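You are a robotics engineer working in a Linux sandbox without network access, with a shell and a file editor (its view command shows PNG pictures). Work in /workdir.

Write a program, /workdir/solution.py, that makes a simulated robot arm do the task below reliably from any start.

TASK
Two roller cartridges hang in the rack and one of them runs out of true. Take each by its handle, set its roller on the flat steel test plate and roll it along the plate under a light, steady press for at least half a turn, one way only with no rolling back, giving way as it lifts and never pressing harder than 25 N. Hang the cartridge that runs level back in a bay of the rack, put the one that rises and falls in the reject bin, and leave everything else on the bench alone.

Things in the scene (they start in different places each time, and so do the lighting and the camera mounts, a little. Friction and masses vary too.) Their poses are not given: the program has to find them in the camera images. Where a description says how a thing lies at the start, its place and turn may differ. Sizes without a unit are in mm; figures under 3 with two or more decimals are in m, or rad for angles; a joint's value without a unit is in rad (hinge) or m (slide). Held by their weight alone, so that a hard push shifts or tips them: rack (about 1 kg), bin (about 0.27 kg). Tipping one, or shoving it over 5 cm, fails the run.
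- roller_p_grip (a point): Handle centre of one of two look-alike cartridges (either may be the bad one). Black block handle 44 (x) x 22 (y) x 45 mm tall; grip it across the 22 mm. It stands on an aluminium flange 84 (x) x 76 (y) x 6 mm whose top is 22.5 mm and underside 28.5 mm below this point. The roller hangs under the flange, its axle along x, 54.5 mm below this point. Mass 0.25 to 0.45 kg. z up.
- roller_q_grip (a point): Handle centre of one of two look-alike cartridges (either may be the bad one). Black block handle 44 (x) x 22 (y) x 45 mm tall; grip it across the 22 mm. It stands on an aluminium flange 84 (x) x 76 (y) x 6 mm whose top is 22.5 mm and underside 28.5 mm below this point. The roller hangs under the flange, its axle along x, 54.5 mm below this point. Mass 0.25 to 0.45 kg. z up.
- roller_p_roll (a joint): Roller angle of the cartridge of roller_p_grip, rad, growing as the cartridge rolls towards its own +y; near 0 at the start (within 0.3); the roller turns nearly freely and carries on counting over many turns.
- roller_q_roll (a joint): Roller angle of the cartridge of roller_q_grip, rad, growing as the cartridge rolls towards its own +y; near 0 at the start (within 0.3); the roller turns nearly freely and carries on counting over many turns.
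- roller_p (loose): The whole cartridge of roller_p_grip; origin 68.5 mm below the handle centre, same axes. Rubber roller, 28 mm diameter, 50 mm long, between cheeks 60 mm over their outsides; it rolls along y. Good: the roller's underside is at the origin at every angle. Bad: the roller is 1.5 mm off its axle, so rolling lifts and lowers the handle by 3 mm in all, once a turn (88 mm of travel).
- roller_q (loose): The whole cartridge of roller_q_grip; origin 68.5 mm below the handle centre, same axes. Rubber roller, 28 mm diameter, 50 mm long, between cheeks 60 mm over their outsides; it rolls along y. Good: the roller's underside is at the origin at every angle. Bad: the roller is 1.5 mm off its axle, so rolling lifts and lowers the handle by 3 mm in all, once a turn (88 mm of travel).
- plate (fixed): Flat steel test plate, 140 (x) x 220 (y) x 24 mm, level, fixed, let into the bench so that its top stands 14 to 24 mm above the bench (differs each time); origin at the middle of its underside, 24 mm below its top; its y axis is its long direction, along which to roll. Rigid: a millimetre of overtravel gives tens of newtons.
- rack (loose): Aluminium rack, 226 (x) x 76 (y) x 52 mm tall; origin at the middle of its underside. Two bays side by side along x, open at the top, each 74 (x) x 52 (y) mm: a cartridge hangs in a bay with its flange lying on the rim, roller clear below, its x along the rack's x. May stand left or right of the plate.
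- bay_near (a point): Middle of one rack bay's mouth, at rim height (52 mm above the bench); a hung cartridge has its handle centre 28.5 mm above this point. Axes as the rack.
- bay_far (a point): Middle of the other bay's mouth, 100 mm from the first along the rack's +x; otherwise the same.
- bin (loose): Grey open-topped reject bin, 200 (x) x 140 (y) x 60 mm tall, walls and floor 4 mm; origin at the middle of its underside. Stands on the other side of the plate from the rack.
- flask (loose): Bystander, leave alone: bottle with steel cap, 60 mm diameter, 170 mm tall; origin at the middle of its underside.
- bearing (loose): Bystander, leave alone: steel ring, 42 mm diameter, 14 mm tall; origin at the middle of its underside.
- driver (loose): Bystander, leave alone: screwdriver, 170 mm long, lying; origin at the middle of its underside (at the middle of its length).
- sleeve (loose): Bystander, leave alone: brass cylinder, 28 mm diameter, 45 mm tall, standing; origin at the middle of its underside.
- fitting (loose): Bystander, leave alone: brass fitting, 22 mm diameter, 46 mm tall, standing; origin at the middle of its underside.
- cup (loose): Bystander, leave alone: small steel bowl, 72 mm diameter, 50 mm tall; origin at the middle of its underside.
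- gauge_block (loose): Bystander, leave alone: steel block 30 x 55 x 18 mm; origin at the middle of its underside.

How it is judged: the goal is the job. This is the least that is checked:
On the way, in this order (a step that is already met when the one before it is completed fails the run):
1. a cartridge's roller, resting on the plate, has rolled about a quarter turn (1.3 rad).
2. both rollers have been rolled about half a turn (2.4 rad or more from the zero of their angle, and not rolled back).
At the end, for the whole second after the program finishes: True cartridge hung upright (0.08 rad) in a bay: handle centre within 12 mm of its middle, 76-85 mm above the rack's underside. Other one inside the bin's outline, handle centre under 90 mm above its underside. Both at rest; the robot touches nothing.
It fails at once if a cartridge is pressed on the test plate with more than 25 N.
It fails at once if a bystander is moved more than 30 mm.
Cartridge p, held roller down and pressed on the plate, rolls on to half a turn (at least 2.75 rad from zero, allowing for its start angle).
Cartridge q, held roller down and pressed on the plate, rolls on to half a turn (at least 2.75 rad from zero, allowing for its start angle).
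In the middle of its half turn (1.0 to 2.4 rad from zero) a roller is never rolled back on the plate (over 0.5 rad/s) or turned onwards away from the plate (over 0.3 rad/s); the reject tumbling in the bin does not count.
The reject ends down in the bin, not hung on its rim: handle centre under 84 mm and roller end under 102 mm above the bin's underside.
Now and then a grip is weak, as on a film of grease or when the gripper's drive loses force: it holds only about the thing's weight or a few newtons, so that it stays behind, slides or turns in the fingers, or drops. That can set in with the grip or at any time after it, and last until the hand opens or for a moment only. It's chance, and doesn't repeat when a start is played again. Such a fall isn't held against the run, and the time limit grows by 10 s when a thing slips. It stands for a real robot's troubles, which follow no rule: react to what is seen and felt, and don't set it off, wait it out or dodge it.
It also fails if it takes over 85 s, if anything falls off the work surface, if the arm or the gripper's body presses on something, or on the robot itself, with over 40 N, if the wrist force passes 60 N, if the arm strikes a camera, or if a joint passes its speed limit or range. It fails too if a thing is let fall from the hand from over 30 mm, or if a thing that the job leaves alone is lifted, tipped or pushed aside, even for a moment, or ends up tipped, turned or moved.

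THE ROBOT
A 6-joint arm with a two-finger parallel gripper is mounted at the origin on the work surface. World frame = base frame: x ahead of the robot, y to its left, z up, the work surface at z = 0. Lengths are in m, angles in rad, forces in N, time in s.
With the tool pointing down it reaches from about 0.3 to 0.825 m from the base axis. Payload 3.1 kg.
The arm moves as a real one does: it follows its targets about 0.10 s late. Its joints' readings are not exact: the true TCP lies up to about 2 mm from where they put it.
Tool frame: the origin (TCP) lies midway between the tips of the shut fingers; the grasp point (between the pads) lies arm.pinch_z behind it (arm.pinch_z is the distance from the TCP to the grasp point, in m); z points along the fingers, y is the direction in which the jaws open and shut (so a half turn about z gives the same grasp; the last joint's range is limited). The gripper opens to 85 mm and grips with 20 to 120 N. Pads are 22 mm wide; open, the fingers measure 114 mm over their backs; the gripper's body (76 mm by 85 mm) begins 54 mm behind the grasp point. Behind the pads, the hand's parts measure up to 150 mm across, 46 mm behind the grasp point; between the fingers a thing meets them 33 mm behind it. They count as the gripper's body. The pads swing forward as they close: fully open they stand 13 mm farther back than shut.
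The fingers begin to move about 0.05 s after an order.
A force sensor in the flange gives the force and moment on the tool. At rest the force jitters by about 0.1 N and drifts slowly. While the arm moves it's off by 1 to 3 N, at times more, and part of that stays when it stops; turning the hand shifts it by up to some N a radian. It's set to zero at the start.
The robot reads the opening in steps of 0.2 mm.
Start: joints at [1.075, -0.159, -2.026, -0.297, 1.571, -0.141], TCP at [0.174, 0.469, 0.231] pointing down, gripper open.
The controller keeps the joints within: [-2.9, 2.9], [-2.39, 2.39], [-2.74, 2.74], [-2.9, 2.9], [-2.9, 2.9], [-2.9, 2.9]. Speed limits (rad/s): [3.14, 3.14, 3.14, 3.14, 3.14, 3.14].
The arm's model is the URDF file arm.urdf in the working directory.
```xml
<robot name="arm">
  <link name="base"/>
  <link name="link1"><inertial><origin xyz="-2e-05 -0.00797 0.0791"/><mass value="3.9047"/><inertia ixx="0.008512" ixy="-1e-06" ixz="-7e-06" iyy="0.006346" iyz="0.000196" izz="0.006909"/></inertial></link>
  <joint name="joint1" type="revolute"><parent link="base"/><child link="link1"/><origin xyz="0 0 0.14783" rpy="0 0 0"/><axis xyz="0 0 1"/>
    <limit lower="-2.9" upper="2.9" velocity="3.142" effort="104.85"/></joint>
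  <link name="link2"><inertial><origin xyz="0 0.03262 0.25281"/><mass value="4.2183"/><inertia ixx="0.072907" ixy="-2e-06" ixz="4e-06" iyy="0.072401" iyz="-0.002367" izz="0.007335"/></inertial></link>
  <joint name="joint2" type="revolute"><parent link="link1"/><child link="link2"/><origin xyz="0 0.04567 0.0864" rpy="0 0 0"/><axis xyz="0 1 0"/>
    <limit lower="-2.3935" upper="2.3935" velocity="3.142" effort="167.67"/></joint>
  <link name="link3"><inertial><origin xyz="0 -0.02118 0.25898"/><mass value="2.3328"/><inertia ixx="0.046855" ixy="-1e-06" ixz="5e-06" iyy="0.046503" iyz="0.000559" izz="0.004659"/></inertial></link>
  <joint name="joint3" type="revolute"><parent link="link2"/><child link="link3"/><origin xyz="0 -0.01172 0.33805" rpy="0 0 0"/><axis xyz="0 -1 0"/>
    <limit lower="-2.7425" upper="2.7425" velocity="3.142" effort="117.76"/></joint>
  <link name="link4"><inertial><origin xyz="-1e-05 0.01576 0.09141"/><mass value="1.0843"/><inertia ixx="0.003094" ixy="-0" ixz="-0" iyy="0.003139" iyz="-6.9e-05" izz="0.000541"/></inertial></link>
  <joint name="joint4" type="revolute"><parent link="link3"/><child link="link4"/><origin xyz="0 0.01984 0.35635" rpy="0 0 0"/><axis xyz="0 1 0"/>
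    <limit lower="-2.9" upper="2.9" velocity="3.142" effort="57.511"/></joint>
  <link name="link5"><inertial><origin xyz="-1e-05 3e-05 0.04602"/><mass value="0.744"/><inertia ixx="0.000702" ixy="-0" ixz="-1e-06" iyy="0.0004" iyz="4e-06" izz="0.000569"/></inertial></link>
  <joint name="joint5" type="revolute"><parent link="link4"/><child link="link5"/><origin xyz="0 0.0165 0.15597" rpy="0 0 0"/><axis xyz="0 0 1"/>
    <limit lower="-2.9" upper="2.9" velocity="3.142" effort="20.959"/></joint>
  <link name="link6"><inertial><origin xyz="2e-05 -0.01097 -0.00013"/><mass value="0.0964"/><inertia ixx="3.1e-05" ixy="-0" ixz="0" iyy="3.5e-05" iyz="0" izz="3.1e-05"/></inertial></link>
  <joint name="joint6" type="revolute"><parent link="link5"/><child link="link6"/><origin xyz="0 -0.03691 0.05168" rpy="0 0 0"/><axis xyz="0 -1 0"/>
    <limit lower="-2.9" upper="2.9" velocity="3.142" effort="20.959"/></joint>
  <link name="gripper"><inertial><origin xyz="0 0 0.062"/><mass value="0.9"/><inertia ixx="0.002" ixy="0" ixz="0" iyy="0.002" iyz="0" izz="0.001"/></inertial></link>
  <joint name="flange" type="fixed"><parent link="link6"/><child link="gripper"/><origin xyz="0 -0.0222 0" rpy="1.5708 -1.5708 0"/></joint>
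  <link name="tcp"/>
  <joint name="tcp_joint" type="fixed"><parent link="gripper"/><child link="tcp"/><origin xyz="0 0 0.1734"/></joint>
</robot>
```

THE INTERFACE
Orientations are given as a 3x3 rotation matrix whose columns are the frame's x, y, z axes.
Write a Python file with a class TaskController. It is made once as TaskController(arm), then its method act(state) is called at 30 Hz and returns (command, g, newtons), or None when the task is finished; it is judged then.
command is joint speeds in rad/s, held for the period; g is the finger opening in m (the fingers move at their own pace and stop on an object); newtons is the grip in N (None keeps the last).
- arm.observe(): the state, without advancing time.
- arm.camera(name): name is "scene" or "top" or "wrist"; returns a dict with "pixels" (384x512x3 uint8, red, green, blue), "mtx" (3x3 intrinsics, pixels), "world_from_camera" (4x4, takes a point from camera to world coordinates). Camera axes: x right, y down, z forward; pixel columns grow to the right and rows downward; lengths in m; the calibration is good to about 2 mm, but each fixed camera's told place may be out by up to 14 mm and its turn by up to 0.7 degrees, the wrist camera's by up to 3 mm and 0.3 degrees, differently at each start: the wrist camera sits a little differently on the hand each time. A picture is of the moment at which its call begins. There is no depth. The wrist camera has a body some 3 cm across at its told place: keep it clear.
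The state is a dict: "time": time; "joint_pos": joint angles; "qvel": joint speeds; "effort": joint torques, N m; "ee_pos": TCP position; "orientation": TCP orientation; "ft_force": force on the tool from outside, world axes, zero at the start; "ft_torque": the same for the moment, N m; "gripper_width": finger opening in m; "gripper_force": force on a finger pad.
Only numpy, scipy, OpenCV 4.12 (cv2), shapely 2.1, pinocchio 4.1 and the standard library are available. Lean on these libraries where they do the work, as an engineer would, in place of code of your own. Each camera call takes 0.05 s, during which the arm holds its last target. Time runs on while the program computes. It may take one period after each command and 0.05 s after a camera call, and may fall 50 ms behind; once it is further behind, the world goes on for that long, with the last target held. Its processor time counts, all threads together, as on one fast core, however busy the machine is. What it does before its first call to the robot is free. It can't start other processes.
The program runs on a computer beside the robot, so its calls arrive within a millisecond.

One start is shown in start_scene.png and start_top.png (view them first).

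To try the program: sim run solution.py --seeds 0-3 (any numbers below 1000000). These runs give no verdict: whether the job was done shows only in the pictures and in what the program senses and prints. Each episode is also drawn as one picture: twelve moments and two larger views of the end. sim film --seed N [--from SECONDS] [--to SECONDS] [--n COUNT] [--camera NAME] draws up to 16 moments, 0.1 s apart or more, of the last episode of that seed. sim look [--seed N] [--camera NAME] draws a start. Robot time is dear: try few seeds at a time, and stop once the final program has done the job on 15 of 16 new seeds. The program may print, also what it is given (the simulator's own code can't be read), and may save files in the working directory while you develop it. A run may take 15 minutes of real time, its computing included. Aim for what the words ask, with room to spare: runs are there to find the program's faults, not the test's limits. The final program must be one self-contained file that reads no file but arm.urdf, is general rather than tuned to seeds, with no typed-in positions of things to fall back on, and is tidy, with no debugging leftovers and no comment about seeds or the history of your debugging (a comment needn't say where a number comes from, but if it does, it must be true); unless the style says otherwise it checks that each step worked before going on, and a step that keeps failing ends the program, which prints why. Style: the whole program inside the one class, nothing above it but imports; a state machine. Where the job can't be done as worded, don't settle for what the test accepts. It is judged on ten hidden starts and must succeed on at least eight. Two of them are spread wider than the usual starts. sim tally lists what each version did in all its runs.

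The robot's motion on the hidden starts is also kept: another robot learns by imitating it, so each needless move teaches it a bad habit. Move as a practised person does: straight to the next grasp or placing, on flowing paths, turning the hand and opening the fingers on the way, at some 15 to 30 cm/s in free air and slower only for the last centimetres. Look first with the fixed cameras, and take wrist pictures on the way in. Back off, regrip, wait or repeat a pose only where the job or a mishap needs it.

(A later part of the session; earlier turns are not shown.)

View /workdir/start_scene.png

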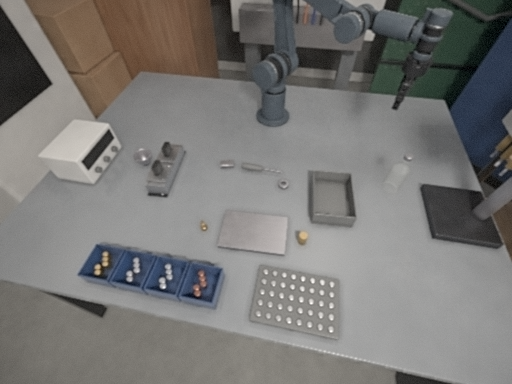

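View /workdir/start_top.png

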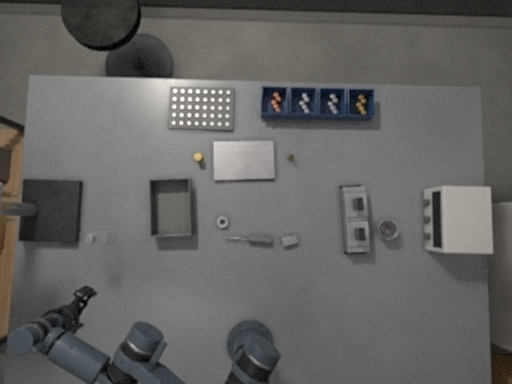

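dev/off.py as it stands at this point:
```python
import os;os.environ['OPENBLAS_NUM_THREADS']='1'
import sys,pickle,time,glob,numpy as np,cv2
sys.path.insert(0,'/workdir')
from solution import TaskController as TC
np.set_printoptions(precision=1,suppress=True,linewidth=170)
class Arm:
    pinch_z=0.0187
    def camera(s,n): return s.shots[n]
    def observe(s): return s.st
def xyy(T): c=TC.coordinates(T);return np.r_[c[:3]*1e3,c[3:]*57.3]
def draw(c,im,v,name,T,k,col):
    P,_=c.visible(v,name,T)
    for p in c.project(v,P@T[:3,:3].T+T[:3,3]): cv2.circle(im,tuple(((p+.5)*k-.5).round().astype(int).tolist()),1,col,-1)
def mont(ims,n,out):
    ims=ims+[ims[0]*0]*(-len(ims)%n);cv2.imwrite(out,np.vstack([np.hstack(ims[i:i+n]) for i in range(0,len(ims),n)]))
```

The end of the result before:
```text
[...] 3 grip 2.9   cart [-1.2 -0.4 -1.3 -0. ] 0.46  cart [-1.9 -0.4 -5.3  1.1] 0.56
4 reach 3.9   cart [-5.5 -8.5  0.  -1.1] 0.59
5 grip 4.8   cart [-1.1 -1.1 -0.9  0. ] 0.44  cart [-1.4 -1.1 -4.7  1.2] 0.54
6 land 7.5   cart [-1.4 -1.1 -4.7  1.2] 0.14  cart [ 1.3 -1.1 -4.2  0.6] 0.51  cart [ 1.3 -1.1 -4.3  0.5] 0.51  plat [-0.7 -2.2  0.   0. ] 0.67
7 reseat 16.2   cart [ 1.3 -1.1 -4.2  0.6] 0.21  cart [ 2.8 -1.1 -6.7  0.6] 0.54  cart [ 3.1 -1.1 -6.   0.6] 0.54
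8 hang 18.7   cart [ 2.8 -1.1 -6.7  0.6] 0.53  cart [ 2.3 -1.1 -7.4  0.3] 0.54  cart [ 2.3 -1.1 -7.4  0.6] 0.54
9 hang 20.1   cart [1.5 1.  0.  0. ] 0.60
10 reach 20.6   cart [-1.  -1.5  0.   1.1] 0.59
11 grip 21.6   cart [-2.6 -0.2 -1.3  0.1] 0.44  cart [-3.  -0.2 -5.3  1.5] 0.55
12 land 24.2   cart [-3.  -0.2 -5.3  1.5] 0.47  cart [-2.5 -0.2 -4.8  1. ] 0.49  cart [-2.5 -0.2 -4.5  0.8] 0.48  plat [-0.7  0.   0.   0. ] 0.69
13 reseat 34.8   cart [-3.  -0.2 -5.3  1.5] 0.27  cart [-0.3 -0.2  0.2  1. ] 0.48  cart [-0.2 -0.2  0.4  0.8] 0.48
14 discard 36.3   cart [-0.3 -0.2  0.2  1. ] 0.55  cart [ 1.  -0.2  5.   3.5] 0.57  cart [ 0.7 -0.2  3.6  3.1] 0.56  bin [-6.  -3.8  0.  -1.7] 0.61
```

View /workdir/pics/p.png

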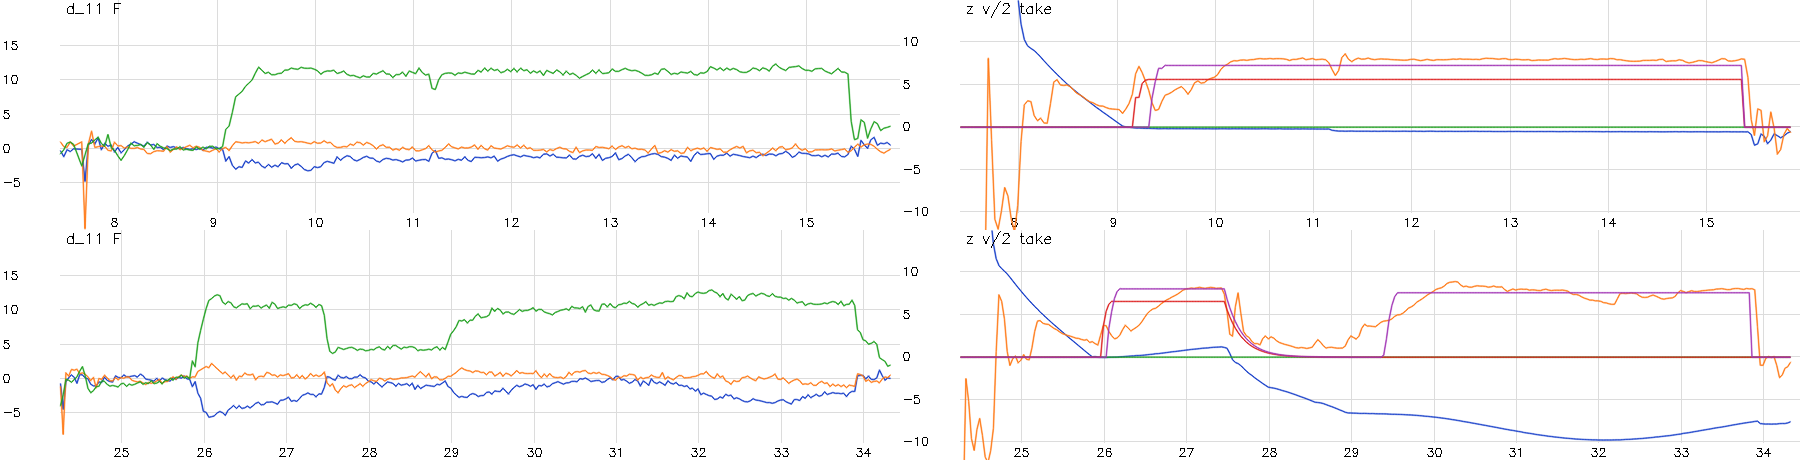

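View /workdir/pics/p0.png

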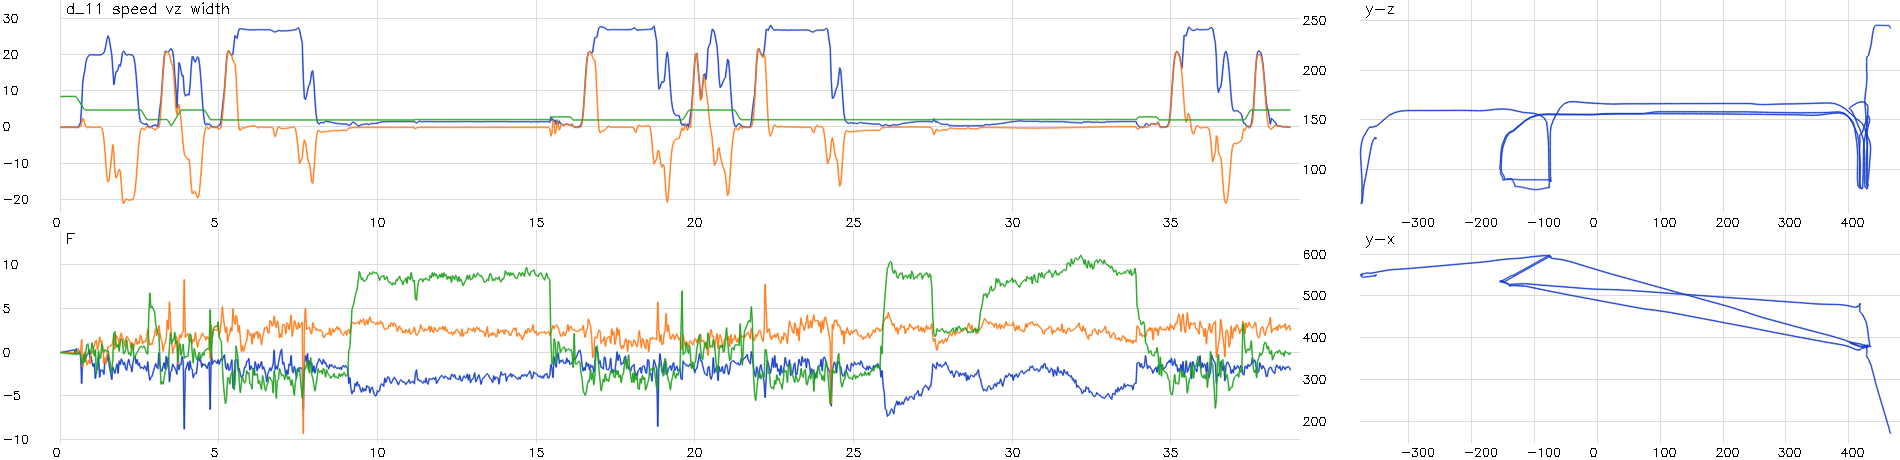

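View /workdir/pics/r.png

```bash
cd /workdir; cat > dev/seg.py <<'E'
from off import *
d=pickle.load(open(f'data/{sys.argv[1]}.pkl','rb'))
for l in d['log']:
    if float(sys.argv[2])<l['time']<float(sys.argv[3]): print('%.2f %-7s'%(l['time'],l['state']),xyy(l['hand']),l['pose'][:3]*1e3,l['ft_force'],'%.1f %.1f %d'%(l['gripper_width']*1e3,l['gripper_force'],l['squeeze']))
E
python3 dev/seg.py d_11 2.6 5.2; sim film --seed 11 --from 2.9 --to 5.3 --n 16 --camera wrist
```

View /workdir/pics/part_2_11.png

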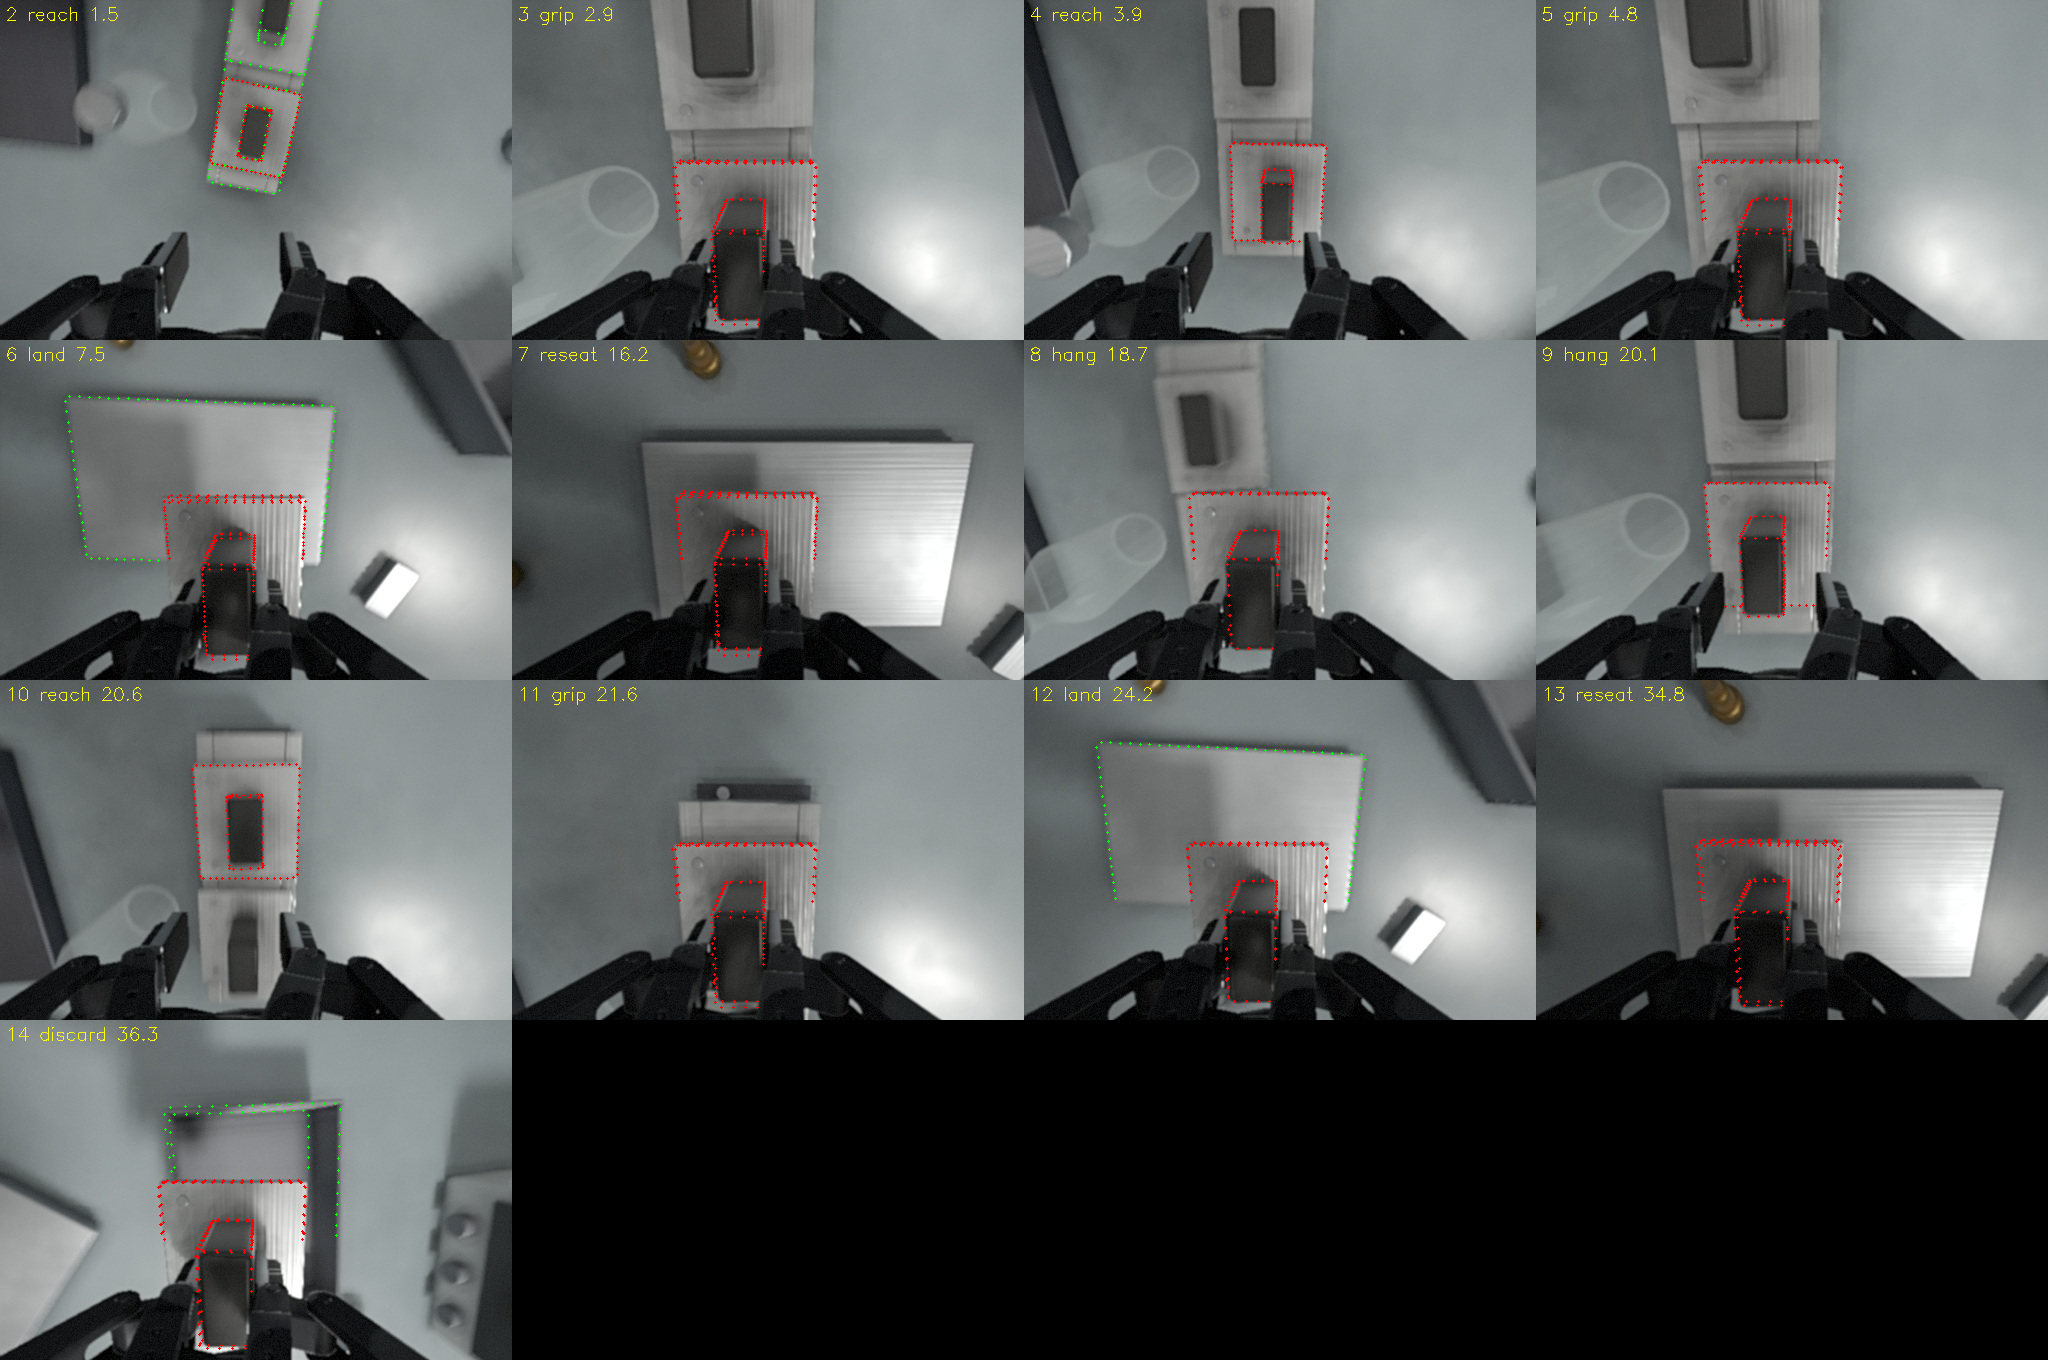

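```text
2.62 grip    [380.5 428.8  82.1  -6.5  -0.2  -0.1] [381.3 427.9  80.5] [-1.9  1.3  0.7] 37.3 0.0 60
2.65 grip    [380.7 428.6  81.9  -6.5  -0.2  -0.1] [381.3 427.9  80.5] [-1.5  1.3  0.7] 32.2 0.0 60
2.68 grip    [380.8 428.5  81.7  -6.6  -0.1  -0.1] [381.3 427.9  80.5] [-1.7  1.2  0.2] 27.2 0.0 60
2.72 grip    [380.4 429.1  81.7  -6.6   0.    0.1] [381.3 427.9  80.5] [-2.1  1.9 -0.1] 22.3 0.2 60
2.75 grip    [380.6 429.2  81.9  -6.5   0.    0.1] [381.3 427.9  80.5] [-1.1  2.6 -0.2] 21.3 60.3 60
2.78 grip    [380.7 429.2  81.8  -6.5   0.    0.2] [381.3 427.9  80.5] [-2.5  1.4  4.3] 21.3 61.1 60
2.82 grip    [380.8 429.2  81.8  -6.5   0.    0.2] [381.3 427.9  80.5] [-3.1  0.9  6.8] 21.3 61.5 60
2.85 grip    [380.8 429.2  81.8  -6.6   0.    0.2] [381.3 427.9  80.5] [-2.8  1.   5.1] 21.3 61.4 60
2.88 land    [380.9 429.2  81.8  -6.6   0.    0.2] [381.3 427.9  80.6] [-2.7  0.9  5.3] 21.3 61.1 60
2.97 land    [381.  429.2  81.6  -6.6   0.    0.2] [381.3 427.9  81.3] [-1.7  2.1  4.6] 21.6 38.2 60
3.00 land    [381.  429.   81.4  -6.6   0.1   0.2] [381.3 427.9  82.9] [-1.3  2.7  3.2] 21.6 28.9 120
3.03 land    [380.9 428.9  81.2  -6.6   0.1   0.2] [381.3 427.9  85.9] [-1.6  1.9  2.7] 21.8 26.7 120
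3.07 land    [381.  428.9  81.2  -6.6   0.1   0.2] [381.3 427.9  90.3] [-1.8  2.2  2.3] 21.8 26.1 120
3.10 land    [380.8 428.7  81.2  -6.6   0.1   0.1] [381.3 427.9  95.8] [-0.1  3.1  2.1] 21.8 25.8 120
3.13 land    [379.8 427.6  81.2  -6.7   0.3  -0.1] [381.3 427.9 102.2] [-1.4  2.2 -0.9] 21.8 25.5 120
3.17 land    [378.6 426.1  82.1  -6.7   0.6  -0.4] [381.3 427.9 108.8] [-2.1  1.5 -3.6] 21.8 25.2 120
3.20 land    [377.6 424.9  84.8  -6.8   0.8  -0.6] [381.3 427.9 115.5] [-2.1  1.2 -3.3] 21.8 23.0 120
3.23 land    [377.1 424.2  89.3  -6.8   0.8  -0.7] [381.3 427.9 122.2] [-1.6  0.2 -3.6] 21.8 19.7 120
3.27 land    [377.2 424.2  95.3  -6.8   0.8  -0.7] [381.4 427.4 128.8] [-1.1  0.9 -2.9] 21.8 16.0 120
3.30 land    [377.5 424.5 102.1  -6.8   0.8  -0.6] [381.8 426.1 135.5] [-1.9  1.  -2.2] 21.8 12.7 120
3.33 land    [377.8 424.7 109.2  -6.8   0.7  -0.5] [382.4 423.8 142.1] [-0.4  1.7 -1.9] 21.6 14.2 120
3.37 land    [378.1 424.6 116.2  -6.8   0.7  -0.5] [383.4 420.2 148.3] [-1.5  3.7 -1.6] 21.0 20.8 120
3.40 land    [378.3 423.9 123.   -6.8   0.6  -0.5] [384.7 415.3 153.5] [-0.5  2.6 -1.3] 17.2 0.0 120
3.43 dropped [378.4 422.8 129.9  -7.    0.7  -0.4] [386.  410.4 158.6] [-3.3  5.8  0.6] 11.7 0.0 60
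3.47 reach   [379.6 419.9 136.5  -7.3   0.6  -0.4] [387.1 406.4 163. ] [-2.2  3.7  2.2] 6.3 0.0 60
3.50 reach   [380.9 416.  142.4  -7.5   0.6  -0.4] [387.7 404.1 166.3] [-2.1  1.7  1. ] 5.1 0.0 60
3.53 reach   [382.5 412.1 148.2  -7.8   0.5  -0.3] [387.7 404.3 168.2] [-1.3 -0.1  1.4] 9.6 0.0 60
3.57 reach   [384.3 408.5 153.8  -8.    0.5  -0.2] [387.1 406.8 169. ] [-1.6  0.6  1.4] 14.5 0.0 60
3.60 reach   [386.1 405.3 158.2  -8.3   0.4  -0.2] [386.  411.1 169.1] [-1.8  0.6  2.3] 19.5 0.0 60
3.63 reach   [387.8 402.6 160.6  -8.5   0.4  -0.2] [384.8 416.  169.1] [-2.   1.9  1.1] 24.4 0.0 60
3.67 reach   [390.2 400.6 161.9  -8.6   0.2  -0.4] [383.7 420.6 169.1] [-2.5  1.6  1.3] 29.4 0.0 60
3.70 reach   [390.4 402.  163.   -8.3   0.1  -0.6] [382.8 424.4 169.1] [-0.1 -1.3 -1. ] 34.5 0.0 60
3.73 reach   [388.8 407.1 165.3  -7.8   0.1  -0.4] [382.2 426.9 168.7] [-1.9  1.6  0.6] 39.4 0.0 60
3.77 reach   [387.5 412.7 167.3  -7.2  -0.1  -0.2] [381.9 428.1 167.5] [-1.4  2.   1. ] 44.4 0.0 60
3.80 reach   [385.9 417.8 168.3  -6.7  -0.1  -0.2] [381.8 428.4 165. ] [-1.4  1.7 -0.3] 47.5 0.0 60
3.83 reach   [383.9 422.3 168.4  -6.2  -0.2  -0.1] [381.8 428.4 161.1] [-0.4  2.1  0.3] 48.0 0.0 60
3.87 reach   [381.2 426.  167.4  -5.7  -0.1  -0.1] [381.8 428.4 156. ] [-1.1  2.4  0.9] 48.0 0.0 60
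3.90 reach   [378.2 429.3 165.1  -5.5   0.4   0.1] [381.8 428.4 150.3] [-8.7  8.3 -0.7] 48.0 0.0 60
3.93 reach   [379.3 429.9 162.6  -5.5   0.3   0.1] [381.7 428.3 144.5] [-2.1  1.7 -0.5] 48.0 0.0 60
4.02 reach   [382.3 429.7 155.1  -5.6   0.1   0.2] [381.  427.2 138.7] [-1.1  2.2 -0.4] 48.0 0.0 60
4.05 reach   [382.7 429.2 152.2  -5.7   0.1   0.2] [379.7 425.1 132.9] [-2.   1.4  0.7] 48.0 0.0 60
4.08 reach   [383.4 429.3 149.3  -5.7  -0.    0.3] [378.1 422.6 127.2] [-1.   1.2  2.1] 48.0 0.0 60
4.12 reach   [383.2 428.6 144.7  -5.8  -0.1   0.4] [376.9 420.8 121.4] [-1.8  1.6  1.9] 48.0 0.0 60
4.15 reach   [381.8 427.  138.7  -5.8  -0.    0.3] [376.3 420.  115.4] [-1.9  1.1  0. ] 48.0 0.0 60
4.18 reach   [380.1 425.1 132.5  -6.    0.1   0.2] [376.3 419.9 109. ] [-2.9  1.5 -1.2] 48.0 0.0 60
4.22 reach   [378.5 423.7 126.6  -6.2   0.1   0.2] [376.3 419.9 102.4] [-2.5  1.3  0.4] 48.0 0.0 60
4.25 reach   [377.4 423.1 120.7  -6.3   0.1   0.2] [376.3 419.9  96. ] [-2.4  2.3 -0.2] 48.0 0.0 60
4.28 reach   [376.8 422.8 114.7  -6.3   0.    0.2] [376.3 419.9  90.4] [-2.4  1.5 -0.7] 48.0 0.0 60
4.32 reach   [376.4 422.7 108.3  -6.3   0.1   0.2] [376.3 419.9  86. ] [-1.2  0.6 -0.9] 48.0 0.0 60
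4.35 reach   [376.1 422.5 101.7  -6.3   0.1   0.2] [376.3 419.9  83. ] [-0.4  1.2 -0.1] 48.0 0.0 60
4.38 reach   [375.9 422.2  95.5  -6.4   0.1   0.1] [376.3 419.9  81.3] [-0.9  1.5 -0. ] 48.0 0.0 60
4.42 reach   [375.6 421.9  90.3  -6.4   0.2   0.1] [376.3 419.9  80.6] [-0.9  1.7 -0.7] 48.0 0.0 60
4.45 reach   [375.5 421.7  86.2  -6.4   0.2   0. ] [376.3 419.9  80.5] [-1.7  2.1 -0.4] 48.0 0.0 60
4.48 grip    [375.4 421.7  83.6  -6.4   0.2   0. ] [376.3 419.9  80.5] [-1.3  2.2 -0. ] 48.0 0.0 60
4.52 grip    [375.4 421.7  82.2  -6.4   0.2   0.1] [376.3 419.9  80.5] [-1.4  1.8 -0.3] 48.0 0.0 60
4.55 grip    [375.5 421.8  81.7  -6.4   0.2   0.1] [376.3 419.9  80.5] [-1.3  1.8  0.2] 46.5 0.0 60
4.58 grip    [375.7 421.9  81.6  -6.5   0.1   0.1] [376.3 419.9  80.5] [-1.6  1.4  0.3] 42.1 0.0 60
4.62 grip    [376.  421.7  81.6  -6.5   0.1   0.1] [376.3 419.9  80.5] [-1.8  1.8  0.5] 37.3 0.0 60
4.65 grip    [376.1 421.4  81.5  -6.5   0.    0.1] [376.3 419.9  80.5] [-1.4  1.6  0.4] 32.2 0.0 60
4.68 grip    [376.2 421.2  81.4  -6.6   0.    0.1] [376.3 419.9  80.5] [-1.1  1.8  0.4] 27.2 0.0 60
4.72 grip    [376.3 420.9  81.3  -6.6  -0.    0.1] [376.3 419.9  80.5] [-6.5 -0.7  4.9] 22.3 2.1 60
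4.75 grip    [376.5 420.9  81.5  -6.6  -0.    0.1] [376.3 419.9  80.5] [ 0.   3.1 -0.4] 21.3 59.9 60
4.78 grip    [376.5 420.8  81.4  -6.6  -0.    0.1] [376.3 419.9  80.5] [-1.3  1.7  1.8] 21.3 60.4 60
4.82 grip    [376.5 420.8  81.4  -6.6  -0.    0.1] [376.3 419.9  80.5] [-1.1  2.5  2.6] 21.3 60.6 60
4.85 land    [376.5 420.7  81.4  -6.6  -0.    0.1] [376.3 419.9  80.6] [-0.9  2.6  2.9] 21.3 60.7 60
4.93 land    [376.5 420.7  81.4  -6.7  -0.    0.1] [376.3 419.9  81.3] [-1.2  2.5  3. ] 21.3 60.7 60
4.97 land    [376.5 420.7  81.4  -6.7  -0.    0.1] [376.3 419.9  82.9] [-0.8  3.   3.5] 21.3 60.7 60
5.00 land    [376.4 420.6  81.2  -6.7  -0.    0.1] [376.3 419.9  85.9] [-1.3  1.9  1.7] 21.8 20.4 120
5.03 land    [376.4 420.5  81.1  -6.7   0.    0.1] [376.3 419.9  90.3] [-0.9  2.5  1.5] 21.8 14.5 120
5.07 land    [376.2 420.3  81.   -6.7   0.1   0.1] [376.3 419.9  95.8] [-0.7  3.8  1.2] 21.8 13.2 120
5.10 land    [375.1 419.5  81.3  -6.6   0.3  -0.1] [376.3 419.9 102.2] [-0.9  5.2 -1.6] 21.9 12.7 120
5.13 land    [373.8 418.5  82.8  -6.6   0.4  -0.3] [376.3 419.9 108.8] [-0.5  3.9 -3.6] 20.8 102.5 120
5.17 land    [372.4 417.4  85.3  -6.6   0.6  -0.6] [376.3 419.9 115.5] [-0.3  3.  -5. ] 20.6 117.4 120
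picture: /workdir/pics/part_2_11.png
```

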